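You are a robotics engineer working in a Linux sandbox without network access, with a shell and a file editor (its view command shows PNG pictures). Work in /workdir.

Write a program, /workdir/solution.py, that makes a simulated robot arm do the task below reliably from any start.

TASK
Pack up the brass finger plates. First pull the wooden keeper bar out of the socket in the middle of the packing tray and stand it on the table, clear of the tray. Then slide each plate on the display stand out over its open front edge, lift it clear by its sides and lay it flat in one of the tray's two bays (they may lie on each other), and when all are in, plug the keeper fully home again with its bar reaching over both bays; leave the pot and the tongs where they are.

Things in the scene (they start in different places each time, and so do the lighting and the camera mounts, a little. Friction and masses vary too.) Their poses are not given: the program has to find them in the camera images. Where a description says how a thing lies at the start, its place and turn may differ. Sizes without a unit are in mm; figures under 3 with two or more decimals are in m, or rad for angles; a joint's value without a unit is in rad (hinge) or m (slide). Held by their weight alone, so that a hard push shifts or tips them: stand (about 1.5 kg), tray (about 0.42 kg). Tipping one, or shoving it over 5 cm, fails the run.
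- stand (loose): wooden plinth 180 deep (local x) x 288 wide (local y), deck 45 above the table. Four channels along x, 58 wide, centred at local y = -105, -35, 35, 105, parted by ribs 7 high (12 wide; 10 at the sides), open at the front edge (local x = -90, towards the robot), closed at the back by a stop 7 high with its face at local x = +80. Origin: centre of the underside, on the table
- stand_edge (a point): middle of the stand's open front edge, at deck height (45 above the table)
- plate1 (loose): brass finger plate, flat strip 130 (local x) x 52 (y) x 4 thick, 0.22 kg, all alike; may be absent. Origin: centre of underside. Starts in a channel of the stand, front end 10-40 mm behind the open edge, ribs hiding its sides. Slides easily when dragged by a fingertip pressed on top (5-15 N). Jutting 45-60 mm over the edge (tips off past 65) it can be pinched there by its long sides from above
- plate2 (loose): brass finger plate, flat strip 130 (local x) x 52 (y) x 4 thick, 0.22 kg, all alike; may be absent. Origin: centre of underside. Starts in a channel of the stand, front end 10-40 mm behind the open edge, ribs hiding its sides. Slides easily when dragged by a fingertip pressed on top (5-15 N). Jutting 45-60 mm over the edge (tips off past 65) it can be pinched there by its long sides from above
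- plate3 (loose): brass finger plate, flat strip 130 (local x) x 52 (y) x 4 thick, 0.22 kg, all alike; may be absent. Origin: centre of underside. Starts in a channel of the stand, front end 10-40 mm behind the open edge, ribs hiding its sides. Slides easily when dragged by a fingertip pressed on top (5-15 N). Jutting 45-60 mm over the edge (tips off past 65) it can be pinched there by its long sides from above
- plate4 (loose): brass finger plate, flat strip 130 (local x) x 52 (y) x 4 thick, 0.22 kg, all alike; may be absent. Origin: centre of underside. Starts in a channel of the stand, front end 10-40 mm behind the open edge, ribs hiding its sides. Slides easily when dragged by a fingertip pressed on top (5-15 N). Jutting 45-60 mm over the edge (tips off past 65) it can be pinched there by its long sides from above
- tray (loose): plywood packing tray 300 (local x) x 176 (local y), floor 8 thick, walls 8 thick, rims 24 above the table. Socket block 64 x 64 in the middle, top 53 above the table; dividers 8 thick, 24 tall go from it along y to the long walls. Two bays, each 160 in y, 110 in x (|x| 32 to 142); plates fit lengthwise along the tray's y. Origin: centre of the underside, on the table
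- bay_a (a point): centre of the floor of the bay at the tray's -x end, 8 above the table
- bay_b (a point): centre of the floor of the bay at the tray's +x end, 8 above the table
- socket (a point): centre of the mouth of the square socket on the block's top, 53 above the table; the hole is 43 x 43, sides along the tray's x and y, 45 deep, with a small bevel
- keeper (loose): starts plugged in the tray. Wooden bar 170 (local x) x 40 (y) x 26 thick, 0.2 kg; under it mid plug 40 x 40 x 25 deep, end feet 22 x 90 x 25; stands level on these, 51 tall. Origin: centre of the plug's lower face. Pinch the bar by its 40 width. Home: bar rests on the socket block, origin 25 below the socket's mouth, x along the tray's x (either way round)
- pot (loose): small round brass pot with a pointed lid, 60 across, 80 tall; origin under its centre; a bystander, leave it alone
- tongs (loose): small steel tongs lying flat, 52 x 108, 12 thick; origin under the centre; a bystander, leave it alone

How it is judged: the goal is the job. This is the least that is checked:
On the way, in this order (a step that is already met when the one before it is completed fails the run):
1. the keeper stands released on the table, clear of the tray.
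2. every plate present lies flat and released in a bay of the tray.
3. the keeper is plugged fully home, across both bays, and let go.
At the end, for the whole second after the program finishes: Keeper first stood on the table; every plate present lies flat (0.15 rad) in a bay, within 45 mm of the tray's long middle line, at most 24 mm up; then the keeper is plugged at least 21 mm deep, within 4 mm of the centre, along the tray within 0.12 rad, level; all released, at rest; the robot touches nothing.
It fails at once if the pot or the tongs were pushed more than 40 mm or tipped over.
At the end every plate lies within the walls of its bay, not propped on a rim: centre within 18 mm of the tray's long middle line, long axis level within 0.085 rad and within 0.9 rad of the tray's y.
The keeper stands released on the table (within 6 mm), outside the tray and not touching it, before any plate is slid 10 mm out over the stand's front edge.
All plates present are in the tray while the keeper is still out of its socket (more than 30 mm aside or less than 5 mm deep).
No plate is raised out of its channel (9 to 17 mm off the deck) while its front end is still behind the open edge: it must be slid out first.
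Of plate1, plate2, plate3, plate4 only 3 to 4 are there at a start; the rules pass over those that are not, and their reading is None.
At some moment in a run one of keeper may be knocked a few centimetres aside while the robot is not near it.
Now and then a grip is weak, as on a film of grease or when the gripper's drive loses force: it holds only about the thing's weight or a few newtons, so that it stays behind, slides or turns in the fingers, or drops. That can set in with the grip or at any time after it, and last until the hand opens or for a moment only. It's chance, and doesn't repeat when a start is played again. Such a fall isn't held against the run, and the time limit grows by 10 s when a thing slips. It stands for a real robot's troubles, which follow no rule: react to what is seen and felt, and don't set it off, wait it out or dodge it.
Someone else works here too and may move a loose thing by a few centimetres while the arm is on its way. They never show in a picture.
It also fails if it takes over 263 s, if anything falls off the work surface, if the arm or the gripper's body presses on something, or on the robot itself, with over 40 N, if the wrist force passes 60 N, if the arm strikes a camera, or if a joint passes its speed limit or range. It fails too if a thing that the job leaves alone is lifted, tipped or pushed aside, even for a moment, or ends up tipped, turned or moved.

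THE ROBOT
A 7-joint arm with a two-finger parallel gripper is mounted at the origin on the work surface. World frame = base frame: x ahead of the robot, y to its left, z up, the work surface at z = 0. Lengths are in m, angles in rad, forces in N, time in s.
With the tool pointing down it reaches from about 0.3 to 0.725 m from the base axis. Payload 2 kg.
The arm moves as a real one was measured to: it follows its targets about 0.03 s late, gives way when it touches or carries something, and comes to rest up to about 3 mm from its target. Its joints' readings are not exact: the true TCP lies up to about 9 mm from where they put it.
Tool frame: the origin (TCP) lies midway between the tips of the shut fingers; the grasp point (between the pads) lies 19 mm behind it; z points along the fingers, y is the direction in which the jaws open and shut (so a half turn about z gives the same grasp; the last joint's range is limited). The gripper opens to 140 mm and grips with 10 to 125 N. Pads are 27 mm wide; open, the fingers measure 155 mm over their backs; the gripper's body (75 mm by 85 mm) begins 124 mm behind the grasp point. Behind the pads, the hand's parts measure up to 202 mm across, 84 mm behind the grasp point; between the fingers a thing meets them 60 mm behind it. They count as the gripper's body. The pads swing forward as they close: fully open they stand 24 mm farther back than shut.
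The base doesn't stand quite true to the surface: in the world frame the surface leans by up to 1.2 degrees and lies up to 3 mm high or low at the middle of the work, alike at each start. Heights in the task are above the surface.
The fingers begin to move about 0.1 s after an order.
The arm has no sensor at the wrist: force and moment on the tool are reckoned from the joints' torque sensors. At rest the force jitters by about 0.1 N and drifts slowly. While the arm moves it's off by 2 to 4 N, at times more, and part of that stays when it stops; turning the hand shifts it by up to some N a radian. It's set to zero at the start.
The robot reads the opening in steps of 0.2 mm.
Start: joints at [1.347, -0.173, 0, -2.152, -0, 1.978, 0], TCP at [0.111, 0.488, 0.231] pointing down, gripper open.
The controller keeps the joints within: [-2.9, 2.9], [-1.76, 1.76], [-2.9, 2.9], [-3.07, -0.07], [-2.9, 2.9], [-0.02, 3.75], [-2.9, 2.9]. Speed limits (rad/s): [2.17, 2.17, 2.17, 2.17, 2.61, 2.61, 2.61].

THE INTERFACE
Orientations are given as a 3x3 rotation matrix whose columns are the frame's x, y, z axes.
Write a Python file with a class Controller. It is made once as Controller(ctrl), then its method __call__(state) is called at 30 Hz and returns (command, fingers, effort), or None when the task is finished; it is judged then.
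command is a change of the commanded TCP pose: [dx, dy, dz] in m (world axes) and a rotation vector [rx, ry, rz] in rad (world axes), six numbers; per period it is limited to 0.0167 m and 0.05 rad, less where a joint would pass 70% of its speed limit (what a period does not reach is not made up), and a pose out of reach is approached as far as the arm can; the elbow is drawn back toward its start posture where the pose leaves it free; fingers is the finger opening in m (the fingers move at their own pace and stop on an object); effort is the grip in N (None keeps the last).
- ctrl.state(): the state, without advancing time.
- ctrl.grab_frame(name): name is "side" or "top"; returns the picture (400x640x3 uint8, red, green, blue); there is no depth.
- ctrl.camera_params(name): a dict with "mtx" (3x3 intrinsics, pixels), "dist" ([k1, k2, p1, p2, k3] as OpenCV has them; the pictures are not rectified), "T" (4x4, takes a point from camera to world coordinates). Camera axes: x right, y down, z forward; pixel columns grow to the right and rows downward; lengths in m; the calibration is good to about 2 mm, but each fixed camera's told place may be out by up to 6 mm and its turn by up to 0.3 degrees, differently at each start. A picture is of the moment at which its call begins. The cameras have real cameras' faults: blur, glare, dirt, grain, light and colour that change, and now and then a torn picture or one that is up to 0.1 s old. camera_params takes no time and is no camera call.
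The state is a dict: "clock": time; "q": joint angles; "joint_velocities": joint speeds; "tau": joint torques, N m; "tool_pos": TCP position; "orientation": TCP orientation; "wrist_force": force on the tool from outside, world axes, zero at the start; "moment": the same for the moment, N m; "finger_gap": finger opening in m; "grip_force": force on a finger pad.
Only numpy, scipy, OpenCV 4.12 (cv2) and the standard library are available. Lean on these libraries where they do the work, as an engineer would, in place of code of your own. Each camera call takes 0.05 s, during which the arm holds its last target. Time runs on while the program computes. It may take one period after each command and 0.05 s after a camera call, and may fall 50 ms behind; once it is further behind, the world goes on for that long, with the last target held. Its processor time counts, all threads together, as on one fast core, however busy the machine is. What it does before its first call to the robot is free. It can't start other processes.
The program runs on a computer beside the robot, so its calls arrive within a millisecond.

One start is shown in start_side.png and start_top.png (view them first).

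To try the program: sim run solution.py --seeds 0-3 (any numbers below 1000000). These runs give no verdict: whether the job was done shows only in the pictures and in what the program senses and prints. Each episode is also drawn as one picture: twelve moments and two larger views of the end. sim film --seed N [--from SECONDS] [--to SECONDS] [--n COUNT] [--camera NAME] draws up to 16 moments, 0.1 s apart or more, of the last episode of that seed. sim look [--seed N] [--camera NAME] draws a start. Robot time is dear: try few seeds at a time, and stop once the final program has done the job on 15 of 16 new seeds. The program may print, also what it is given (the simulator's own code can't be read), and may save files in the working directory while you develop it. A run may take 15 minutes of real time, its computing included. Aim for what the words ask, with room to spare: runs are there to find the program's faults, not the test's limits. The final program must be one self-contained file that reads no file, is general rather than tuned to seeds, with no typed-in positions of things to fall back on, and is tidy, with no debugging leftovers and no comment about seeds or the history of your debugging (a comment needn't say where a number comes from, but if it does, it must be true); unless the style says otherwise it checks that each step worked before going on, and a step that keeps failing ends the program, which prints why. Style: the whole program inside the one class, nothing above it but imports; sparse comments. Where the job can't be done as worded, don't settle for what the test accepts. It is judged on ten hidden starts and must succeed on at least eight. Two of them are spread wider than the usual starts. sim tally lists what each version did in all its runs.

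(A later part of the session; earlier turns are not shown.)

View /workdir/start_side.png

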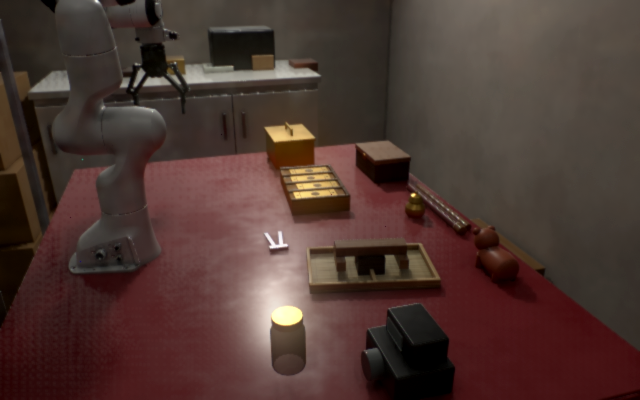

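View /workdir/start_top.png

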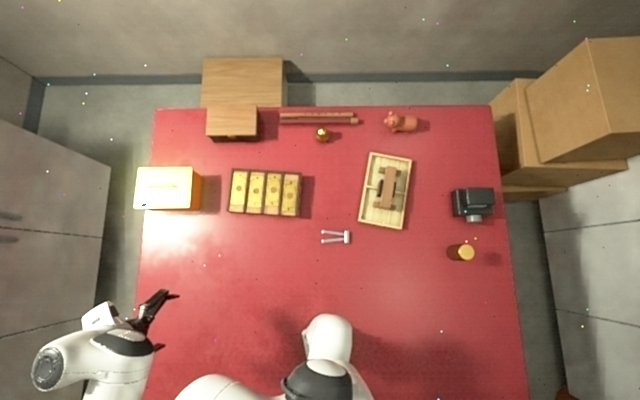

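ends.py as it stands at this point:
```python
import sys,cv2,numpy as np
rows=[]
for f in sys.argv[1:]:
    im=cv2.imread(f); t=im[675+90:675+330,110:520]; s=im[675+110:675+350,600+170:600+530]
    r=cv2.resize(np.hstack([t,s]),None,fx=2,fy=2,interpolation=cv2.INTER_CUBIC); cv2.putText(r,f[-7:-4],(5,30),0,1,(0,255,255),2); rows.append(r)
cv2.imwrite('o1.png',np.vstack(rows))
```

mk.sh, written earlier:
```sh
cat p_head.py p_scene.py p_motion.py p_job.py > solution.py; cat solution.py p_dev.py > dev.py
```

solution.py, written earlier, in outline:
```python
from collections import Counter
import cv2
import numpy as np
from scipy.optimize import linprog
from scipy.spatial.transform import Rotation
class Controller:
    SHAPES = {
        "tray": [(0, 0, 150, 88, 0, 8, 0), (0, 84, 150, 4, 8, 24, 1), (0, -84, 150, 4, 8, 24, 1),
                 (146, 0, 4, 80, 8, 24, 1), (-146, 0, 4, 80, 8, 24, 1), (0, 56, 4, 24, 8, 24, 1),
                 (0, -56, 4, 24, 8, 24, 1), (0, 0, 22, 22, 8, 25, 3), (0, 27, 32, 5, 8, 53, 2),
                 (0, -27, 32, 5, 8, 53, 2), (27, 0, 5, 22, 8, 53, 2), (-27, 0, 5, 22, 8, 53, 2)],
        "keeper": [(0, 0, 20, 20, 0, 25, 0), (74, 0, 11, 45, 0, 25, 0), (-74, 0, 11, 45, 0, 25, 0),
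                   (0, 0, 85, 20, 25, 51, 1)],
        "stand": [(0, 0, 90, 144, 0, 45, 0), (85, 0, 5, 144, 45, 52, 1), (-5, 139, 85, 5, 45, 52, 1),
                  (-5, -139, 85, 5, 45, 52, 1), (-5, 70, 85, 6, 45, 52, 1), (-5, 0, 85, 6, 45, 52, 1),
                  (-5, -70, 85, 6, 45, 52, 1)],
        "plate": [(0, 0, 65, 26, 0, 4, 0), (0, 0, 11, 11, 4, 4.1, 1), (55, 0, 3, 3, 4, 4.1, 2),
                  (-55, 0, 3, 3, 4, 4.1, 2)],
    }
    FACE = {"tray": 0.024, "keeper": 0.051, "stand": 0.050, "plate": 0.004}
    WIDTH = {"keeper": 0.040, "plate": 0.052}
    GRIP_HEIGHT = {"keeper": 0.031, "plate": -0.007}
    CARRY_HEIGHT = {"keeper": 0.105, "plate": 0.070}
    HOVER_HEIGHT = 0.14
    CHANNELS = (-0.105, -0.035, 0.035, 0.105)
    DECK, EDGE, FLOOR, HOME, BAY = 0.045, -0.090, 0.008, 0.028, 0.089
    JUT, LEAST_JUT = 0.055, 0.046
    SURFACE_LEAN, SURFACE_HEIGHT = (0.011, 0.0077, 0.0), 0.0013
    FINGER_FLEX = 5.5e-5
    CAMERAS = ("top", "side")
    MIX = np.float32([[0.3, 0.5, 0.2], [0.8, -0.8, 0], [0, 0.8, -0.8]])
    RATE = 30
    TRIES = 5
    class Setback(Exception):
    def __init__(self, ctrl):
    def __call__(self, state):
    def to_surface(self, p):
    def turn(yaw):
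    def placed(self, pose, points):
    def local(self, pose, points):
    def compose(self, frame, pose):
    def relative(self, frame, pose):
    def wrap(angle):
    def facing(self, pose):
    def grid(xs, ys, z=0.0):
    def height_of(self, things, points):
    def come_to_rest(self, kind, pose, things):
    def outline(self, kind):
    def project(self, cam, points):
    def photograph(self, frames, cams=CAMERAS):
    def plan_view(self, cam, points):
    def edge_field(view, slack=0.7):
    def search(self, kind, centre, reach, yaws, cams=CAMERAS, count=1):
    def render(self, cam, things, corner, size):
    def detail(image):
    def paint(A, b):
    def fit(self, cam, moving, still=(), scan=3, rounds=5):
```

Call bash:
```json
{"restart": true}
```

```bash
cd /workdir; md5sum solution.py; grep -n "offer" solution.py p_job.py; cat r2.txt | cut -c1-160; ls -t pics | head -6; pgrep -af "sim " | head; timeout 30 sim tally | tail -25 | cut -c1-220
```

```text
18015bf4442d74822b0fab446c69c307  solution.py
solution.py:901:        # The plug is offered at the points of a grid finer than its play, nearest first, until it goes in.
solution.py:902:        offers = self.grid(*[0.0027 * np.arange(-3, 4)] * 2, 0.030).reshape(-1, 3)
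solution.py:903:        for offer in sorted(offers, key=lambda p: np.hypot(1.2 * p[0], p[1]))[:27]:
solution.py:904:            above = self.compose(goal, [*offer, 0])
p_job.py:232:        # The plug is offered at the points of a grid finer than its play, nearest first, until it goes in.
p_job.py:233:        offers = self.grid(*[0.0027 * np.arange(-3, 4)] * 2, 0.030).reshape(-1, 3)
p_job.py:234:        for offer in sorted(offers, key=lambda p: np.hypot(1.2 * p[0], p[1]))[:27]:
p_job.py:235:            above = self.compose(goal, [*offer, 0])
part_4_104.png
film_68_104.png
part_3_105.png
part_2_104.png
film_67_107.png
film_67_106.png
versions 1-6: 34 runs
version 7, dev.py: 4 runs, on seeds 4,6,8,11; peak wrist force 20 N, highest fall 1 mm, largest shift of a thing to be left alone 0 mm
version 8, dev.py: 4 runs, on seeds 4,6,8,11; peak wrist force 14 N, highest fall 1 mm, largest shift of a thing to be left alone 0 mm
version 9, fault.py: 4 runs, on seeds 5,9,12,22; peak wrist force 15 N, highest fall 55 mm, largest shift of a thing to be left alone 0 mm
version 10, fault.py: 4 runs, on seeds 14,16-17,21; peak wrist force 13 N, highest fall 40 mm, largest shift of a thing to be left alone 0 mm
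version 11, fault.py: 4 runs, on seeds 14,17,20-21; peak wrist force 13 N, highest fall 50 mm, largest shift of a thing to be left alone 0 mm
version 12, fault.py: 2 runs, on seeds 16-17; peak wrist force 12 N, highest fall 43 mm, largest shift of a thing to be left alone 0 mm
version 13, fault.py: 1 runs, on seeds 17; peak wrist force 42 N, highest fall 8 mm, largest shift of a thing to be left alone 0 mm
version 14, fault2.py: 1 runs, on seeds 2; peak wrist force 13 N, highest fall 9 mm, largest shift of a thing to be left alone 0 mm
version 15, fault.py: 1 runs, on seeds 17; peak wrist force 13 N, highest fall 11 mm, largest shift of a thing to be left alone 0 mm
version 16, solution.py: 8 runs, on seeds 100-107; peak wrist force 14 N, highest fall 2 mm, largest shift of a thing to be left alone 0 mm
version 17, dev.py: 1 runs, on seeds 104; peak wrist force 12 N, highest fall 1 mm, largest shift of a thing to be left alone 0 mm
version 18, solution.py as it stands: 4 runs, on seeds 200-203; peak wrist force 16 N, highest fall 2 mm, largest shift of a thing to be left alone 0 mm
```

```bash
cd /workdir && cp solution.py grid_variant.py && python3 - <<'E'
s=open('p_job.py').read()
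a='''        # The plug is offered at the points of a grid finer than its play, nearest first, until it goes in.
        offers = self.grid(*[0.0027 * np.arange(-3, 4)] * 2, 0.030).reshape(-1, 3)
        for offer in sorted(offers, key=lambda p: np.hypot(1.2 * p[0], p[1]))[:27]:
            above = self.compose(goal, [*offer, 0])
'''
b='''        # The plug is offered at points on a widening spiral until it goes in.
        for k in range(20):
            above = goal + [*(0.0023 * np.sqrt(k) * self.turn(2.4 * k)[:2, 0]), 0.030, 0]
'''
assert a in s; open('p_job.py','w').write(s.replace(a,b))
E
sh mk.sh; md5sum solution.py; echo "expected 6539a1d6b8e4364a350d7a878641c023"; python3 -c "import solution"; grep -n "print(" solution.py; timeout 40 sim film --seed 200 --n 4 --camera side
```

```text
6539a1d6b8e4364a350d7a878641c023  solution.py
expected 6539a1d6b8e4364a350d7a878641c023
957:            print("Stopped: the tray and the stand cannot be made out.")
966:                print(f"Stopped: {name} keeps failing.")
973:                print(f"{self.state['clock']:.0f} s, {name}: {setback}")
974:        print(f"Done: {len(self.laid)} plates packed and the keeper home.")
picture: /workdir/pics/part_5_200.png
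```

View /workdir/pics/part_5_200.png

```bash
cd /workdir; timeout 480 sim run solution.py --seeds 108-111 | tee r3.txt; python3 ends.py $(grep -o "/workdir/pics/[^ ]*" r3.txt)
```

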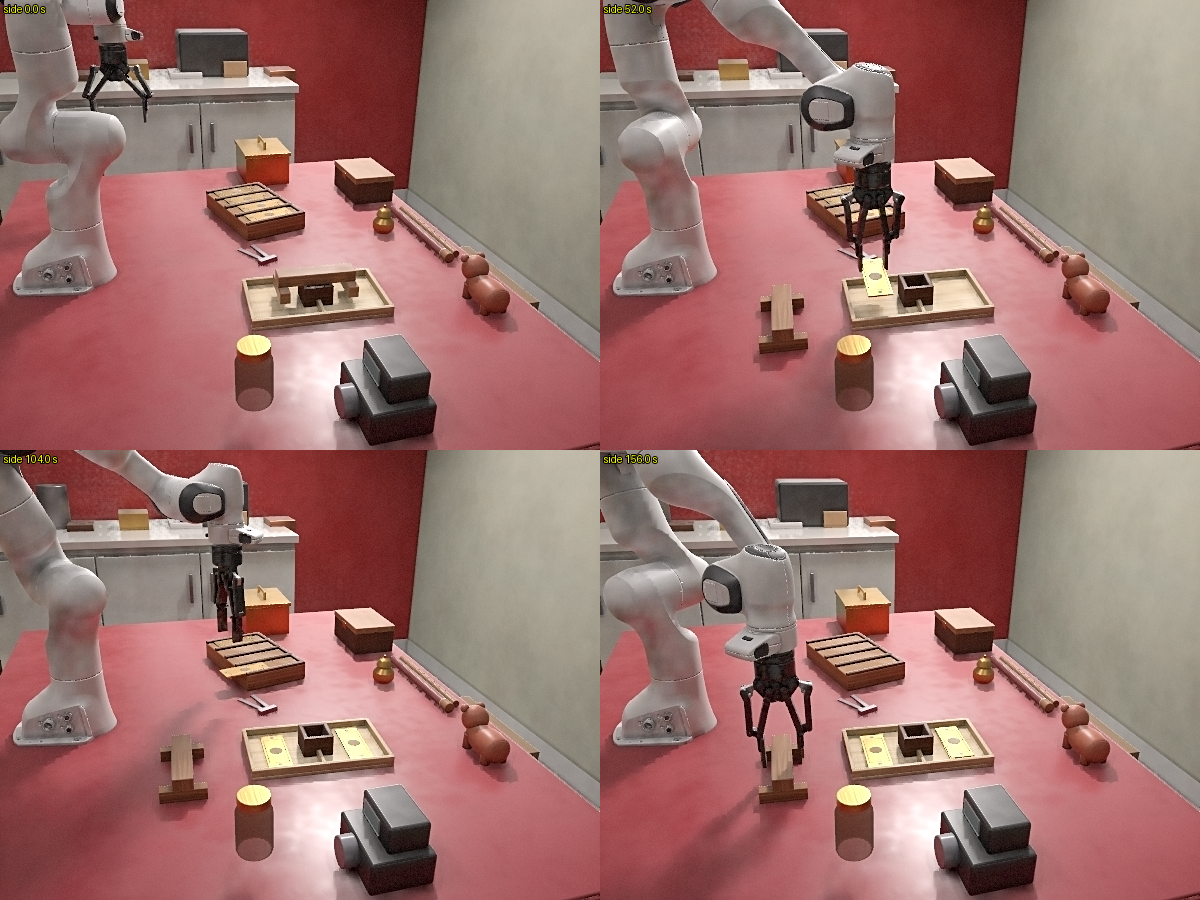

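```text
seed 108: ran (151.82 s, 12.78 s of it while the program computed)
  peaks (forces smoothed over 0.04 s; joint_speed as a share of its limit): {'wrist_N': 11.29, 'joint_speed': 0.47}; upsets: ['keeper knocked at 33.2 s']
  printed:
    Done: 3 plates packed and the keeper home.
seed 109: ran (150.93 s, 14.83 s of it while the program computed)
  peaks (forces smoothed over 0.04 s; joint_speed as a share of its limit): {'wrist_N': 14.36, 'joint_speed': 0.49}
  printed:
    Done: 3 plates packed and the keeper home.
seed 110: stopped at 263.01 s: out of time (263.01 s, 16.08 s of it while the program computed)
  peaks (forces smoothed over 0.04 s; joint_speed as a share of its limit): {'wrist_N': 16.2, 'joint_speed': 0.5}; upsets: ['keeper knocked at 38.3 s']
  printed:
    106 s, packing the plate from channel 2: the grip is weak
    196 s, plugging the keeper: the plug does not find the socket
    245 s, plugging the keeper: the plug does not find the socket
seed 111: ran (163.27 s, 12.89 s of it while the program computed)
  peaks (forces smoothed over 0.04 s; joint_speed as a share of its limit): {'wrist_N': 13.76, 'joint_speed': 0.44}; upsets: ['keeper knocked at 31.4 s']
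  printed:
    10 s, pulling the keeper: the grip is weak
    Done: 3 plates packed and the keeper home.
seed 108 drawn, picture: /workdir/pics/film_76_108.png
seed 109 drawn, picture: /workdir/pics/film_76_109.png
seed 110 drawn, picture: /workdir/pics/film_76_110.png
seed 111 drawn, picture: /workdir/pics/film_76_111.png
4 run
```

View /workdir/o1.png

```bash
cd /workdir; timeout 390 sim run grid_variant.py --seeds 104,110,112,113 | tee r4.txt; python3 ends.py $(grep -o "/workdir/pics/[^ ]*" r4.txt) && cp o1.png o2.png
```

View /workdir/o2.png

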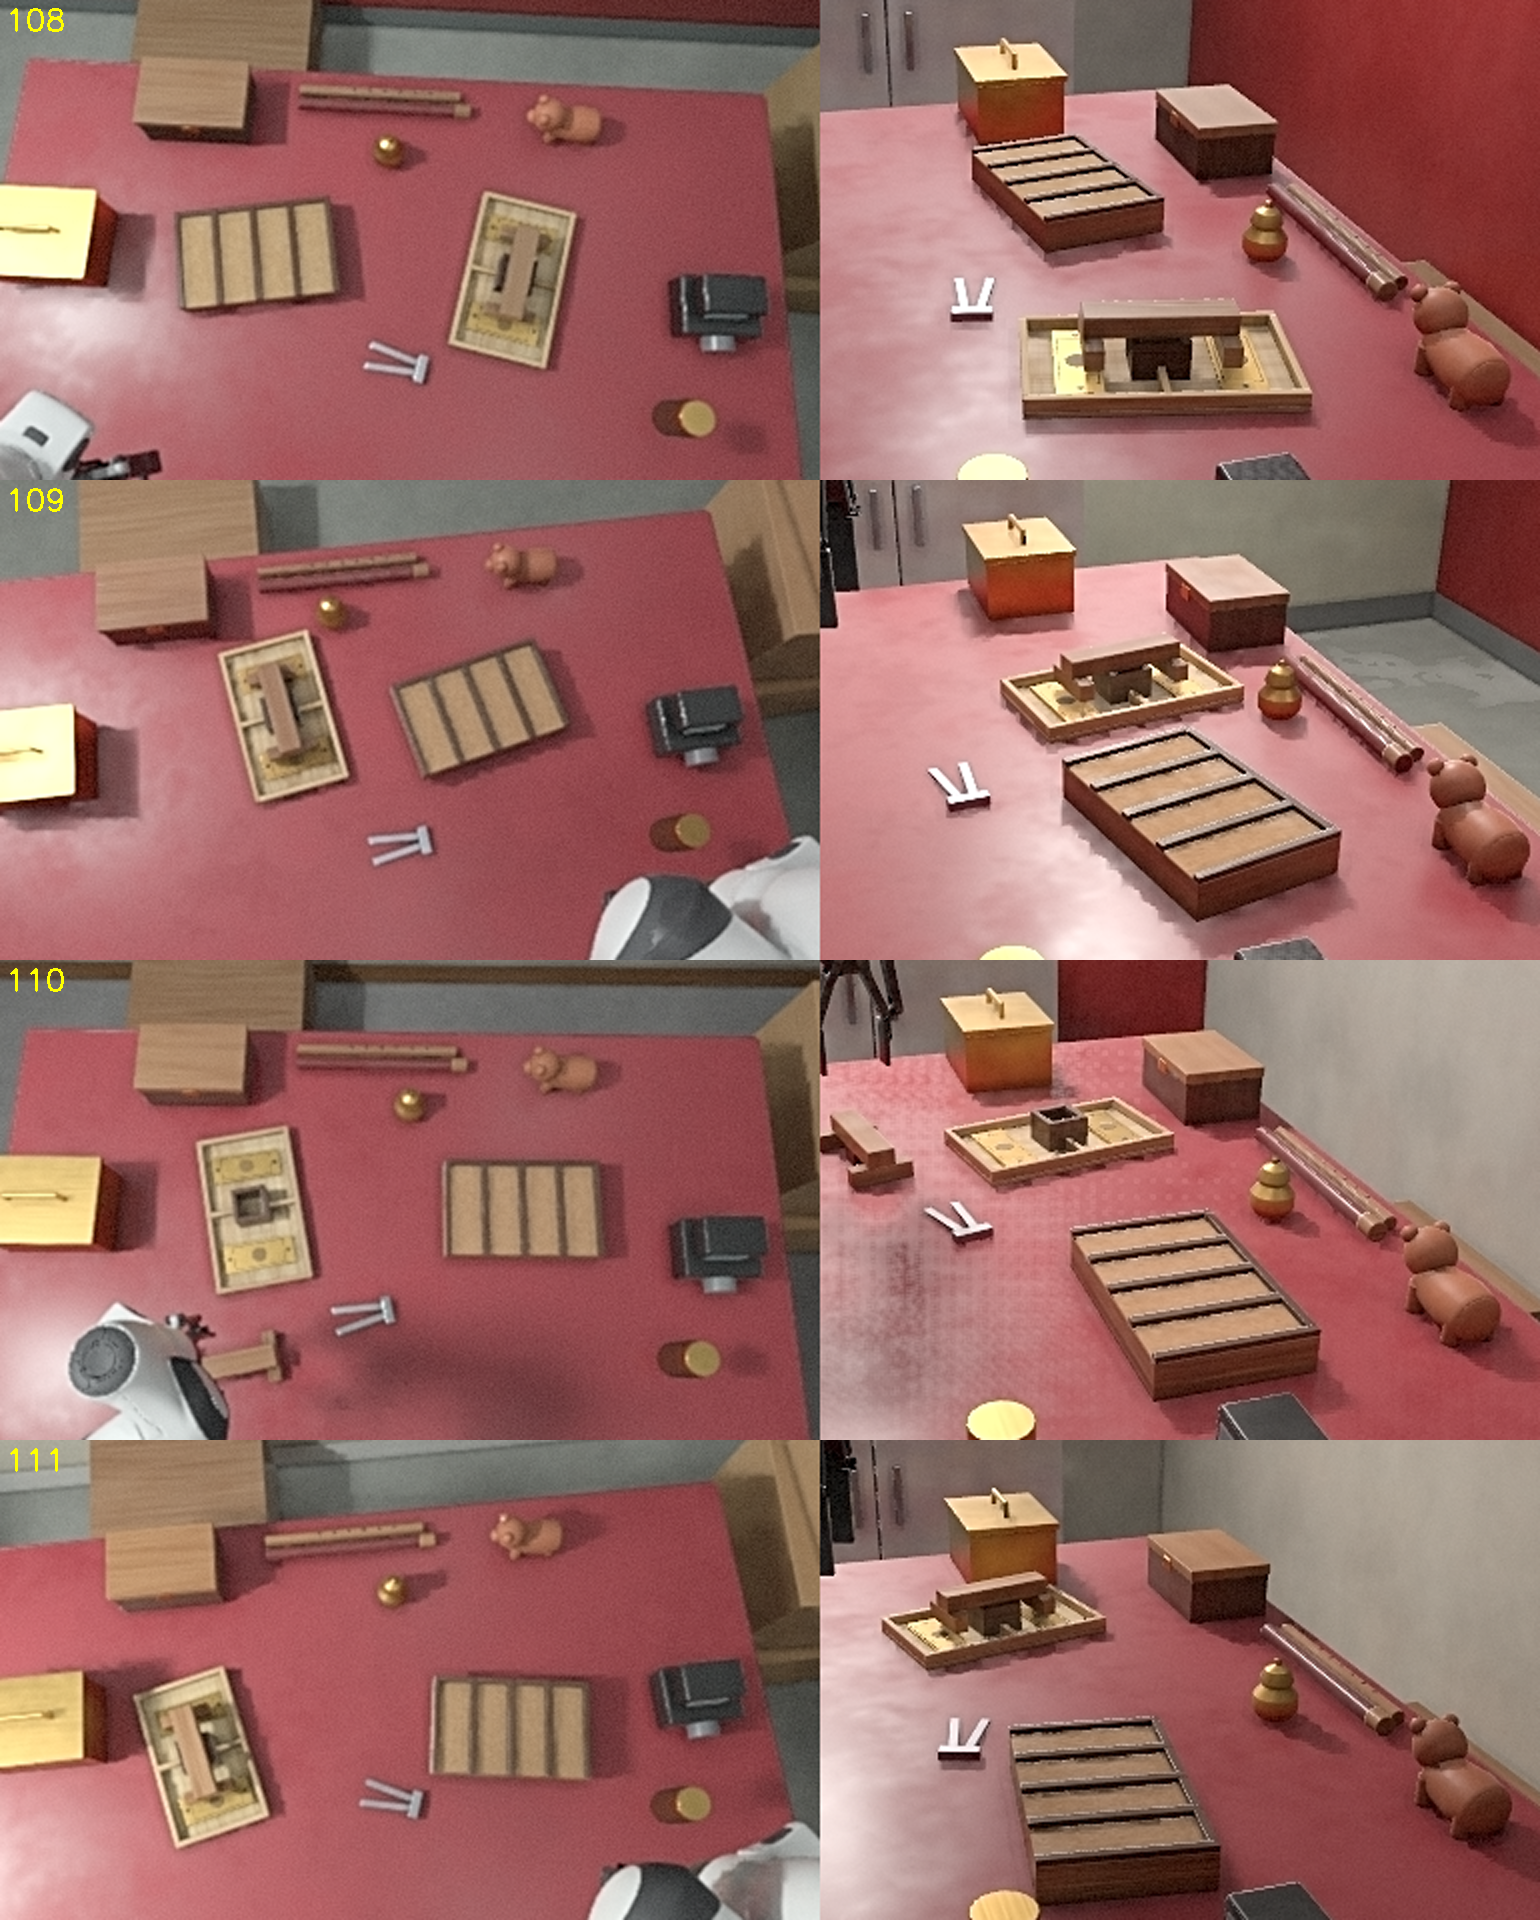

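```text
seed 104: ran (157.75 s, 15.15 s of it while the program computed)
  peaks (forces smoothed over 0.04 s; joint_speed as a share of its limit): {'wrist_N': 11.42, 'joint_speed': 0.53}; upsets: ['keeper knocked at 27.9 s']
  printed:
    Done: 3 plates packed and the keeper home.
seed 110: ran (186.47 s, 14.62 s of it while the program computed)
  peaks (forces smoothed over 0.04 s; joint_speed as a share of its limit): {'wrist_N': 12.25, 'joint_speed': 0.5}; upsets: ['keeper knocked at 38.3 s']
  printed:
    107 s, packing the plate from channel 2: the grip is weak
    Done: 4 plates packed and the keeper home.
seed 112: ran (173.74 s, 12.91 s of it while the program computed)
  peaks (forces smoothed over 0.04 s; joint_speed as a share of its limit): {'wrist_N': 13.88, 'joint_speed': 0.49}; upsets: ['keeper knocked at 30.9 s']
  printed:
    Done: 4 plates packed and the keeper home.
seed 113: ran (151.17 s, 13.11 s of it while the program computed)
  peaks (forces smoothed over 0.04 s; joint_speed as a share of its limit): {'wrist_N': 13.36, 'joint_speed': 0.42}
  printed:
    Done: 3 plates packed and the keeper home.
seed 104 drawn, picture: /workdir/pics/film_80_104.png
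seed 110 drawn, picture: /workdir/pics/film_80_110.png
seed 112 drawn, picture: /workdir/pics/film_80_112.png
seed 113 drawn, picture: /workdir/pics/film_80_113.png
4 run
```

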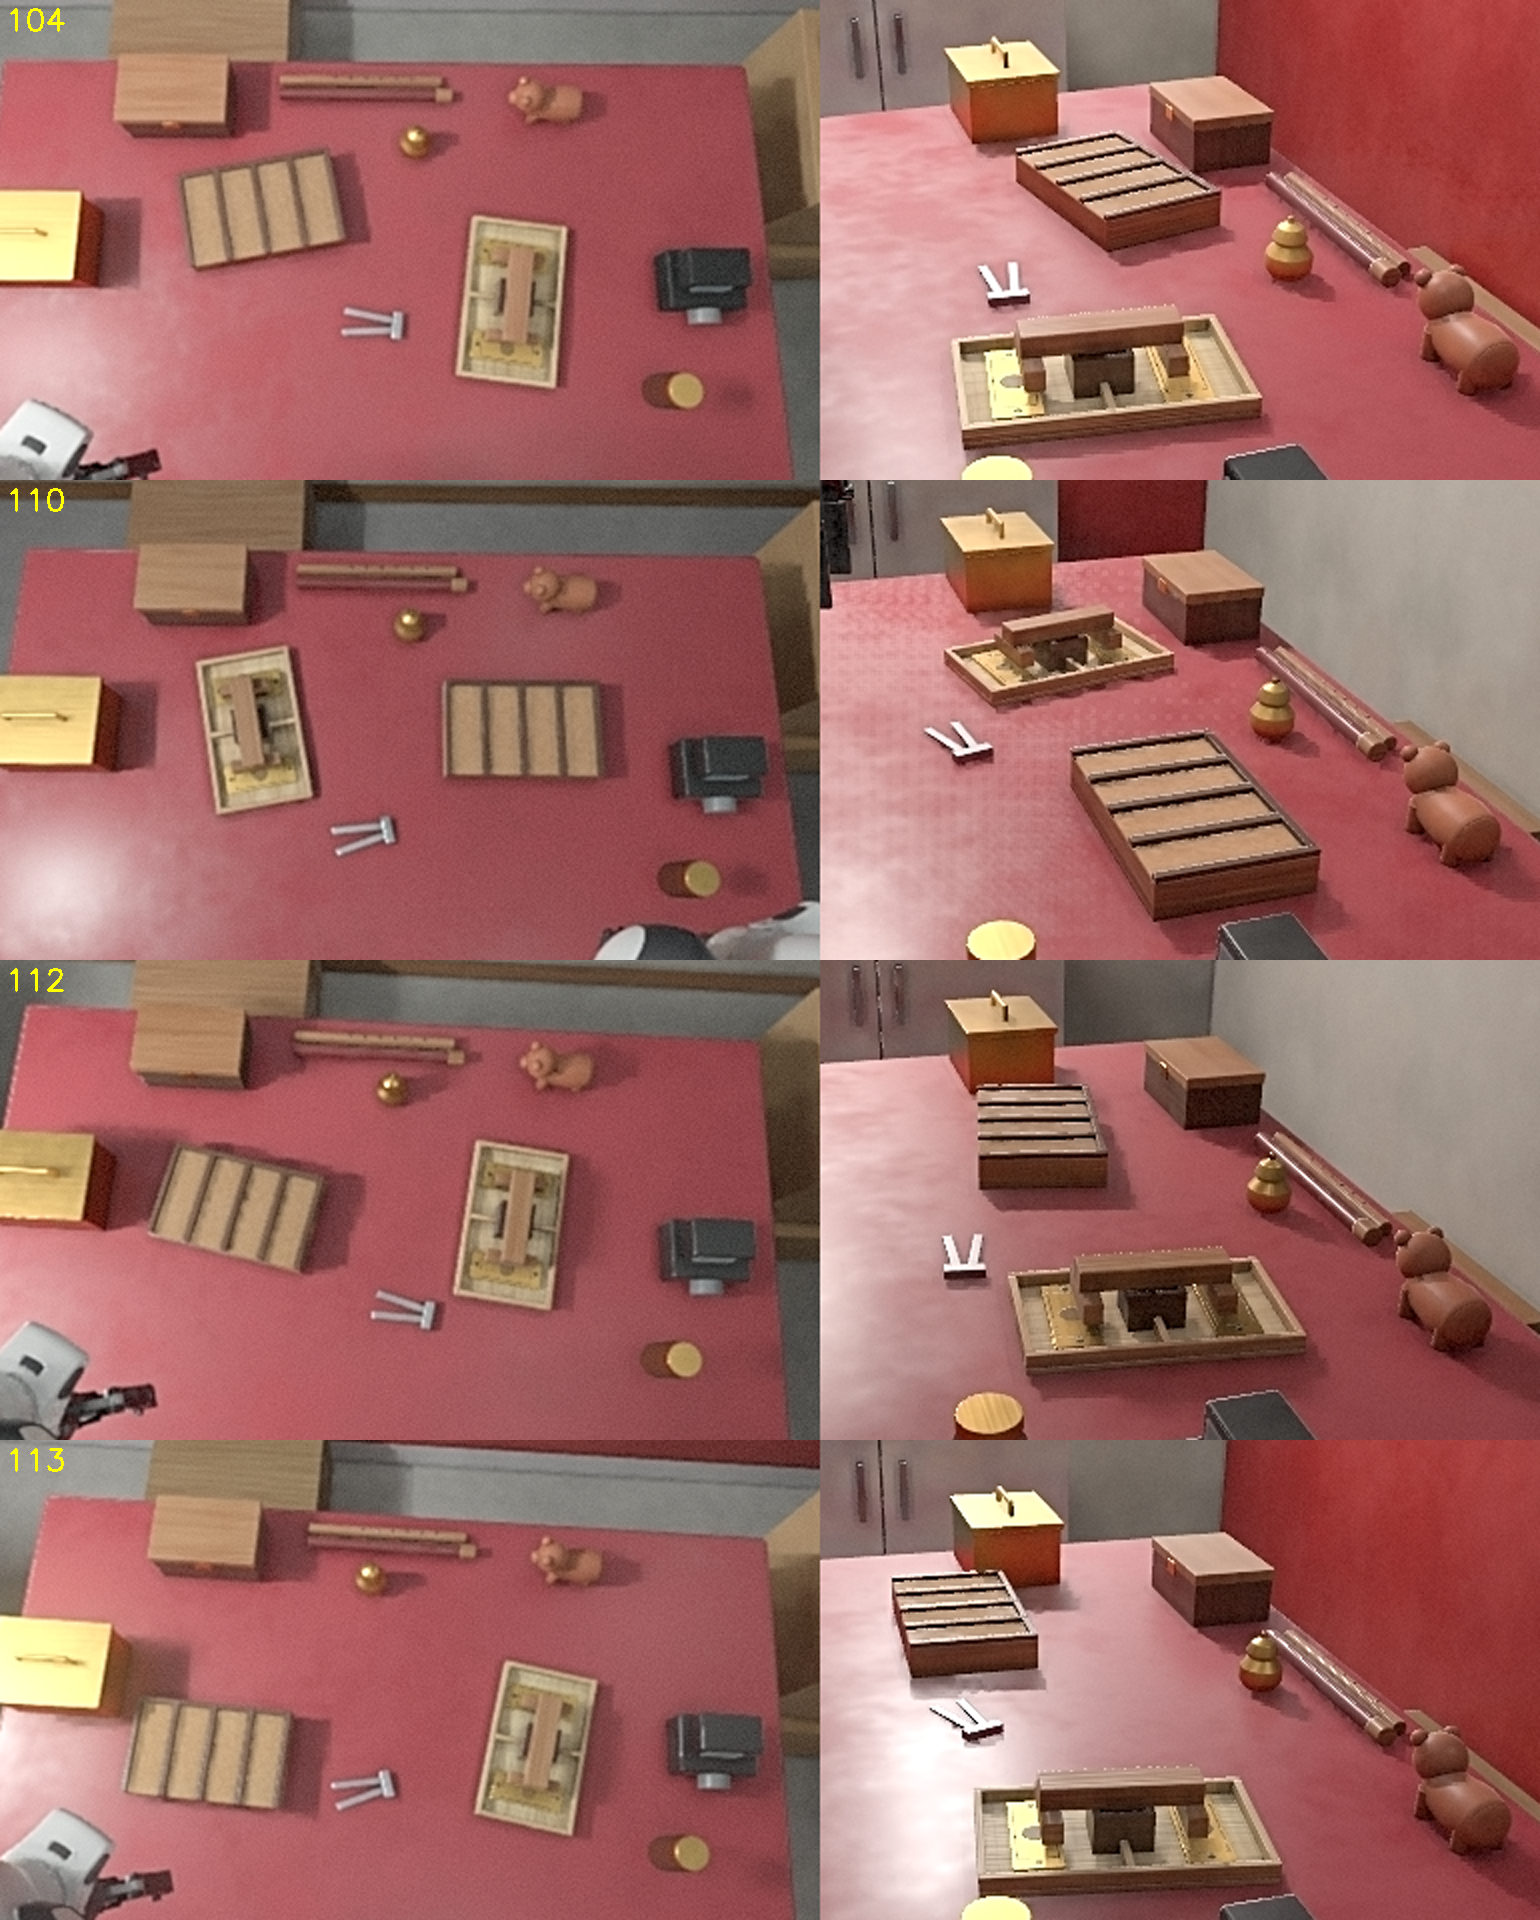

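```bash
cd /workdir && cp grid_variant.py solution.py && md5sum solution.py && python3 -c "import solution" && head -9 solution.py && grep -c -i "dbg\|seed\|debug\|open(" solution.py; timeout 20 sim tally | tail -4 | cut -c1-220
```

```text
18015bf4442d74822b0fab446c69c307  solution.py
from collections import Counter

import cv2
import numpy as np
from scipy.optimize import linprog
from scipy.spatial.transform import Rotation


class Controller:
0
version 15, fault.py: 1 runs, on seeds 17; peak wrist force 13 N, highest fall 11 mm, largest shift of a thing to be left alone 0 mm
version 16, solution.py: 12 runs, on seeds 100-111; peak wrist force 16 N, highest fall 2 mm, largest shift of a thing to be left alone 0 mm
version 17, dev.py: 1 runs, on seeds 104; peak wrist force 12 N, highest fall 1 mm, largest shift of a thing to be left alone 0 mm
version 18, grid_variant.py as it stands: 8 runs, on seeds 104,110,112-113,200-203; peak wrist force 16 N, highest fall 2 mm, largest shift of a thing to be left alone 0 mm
```

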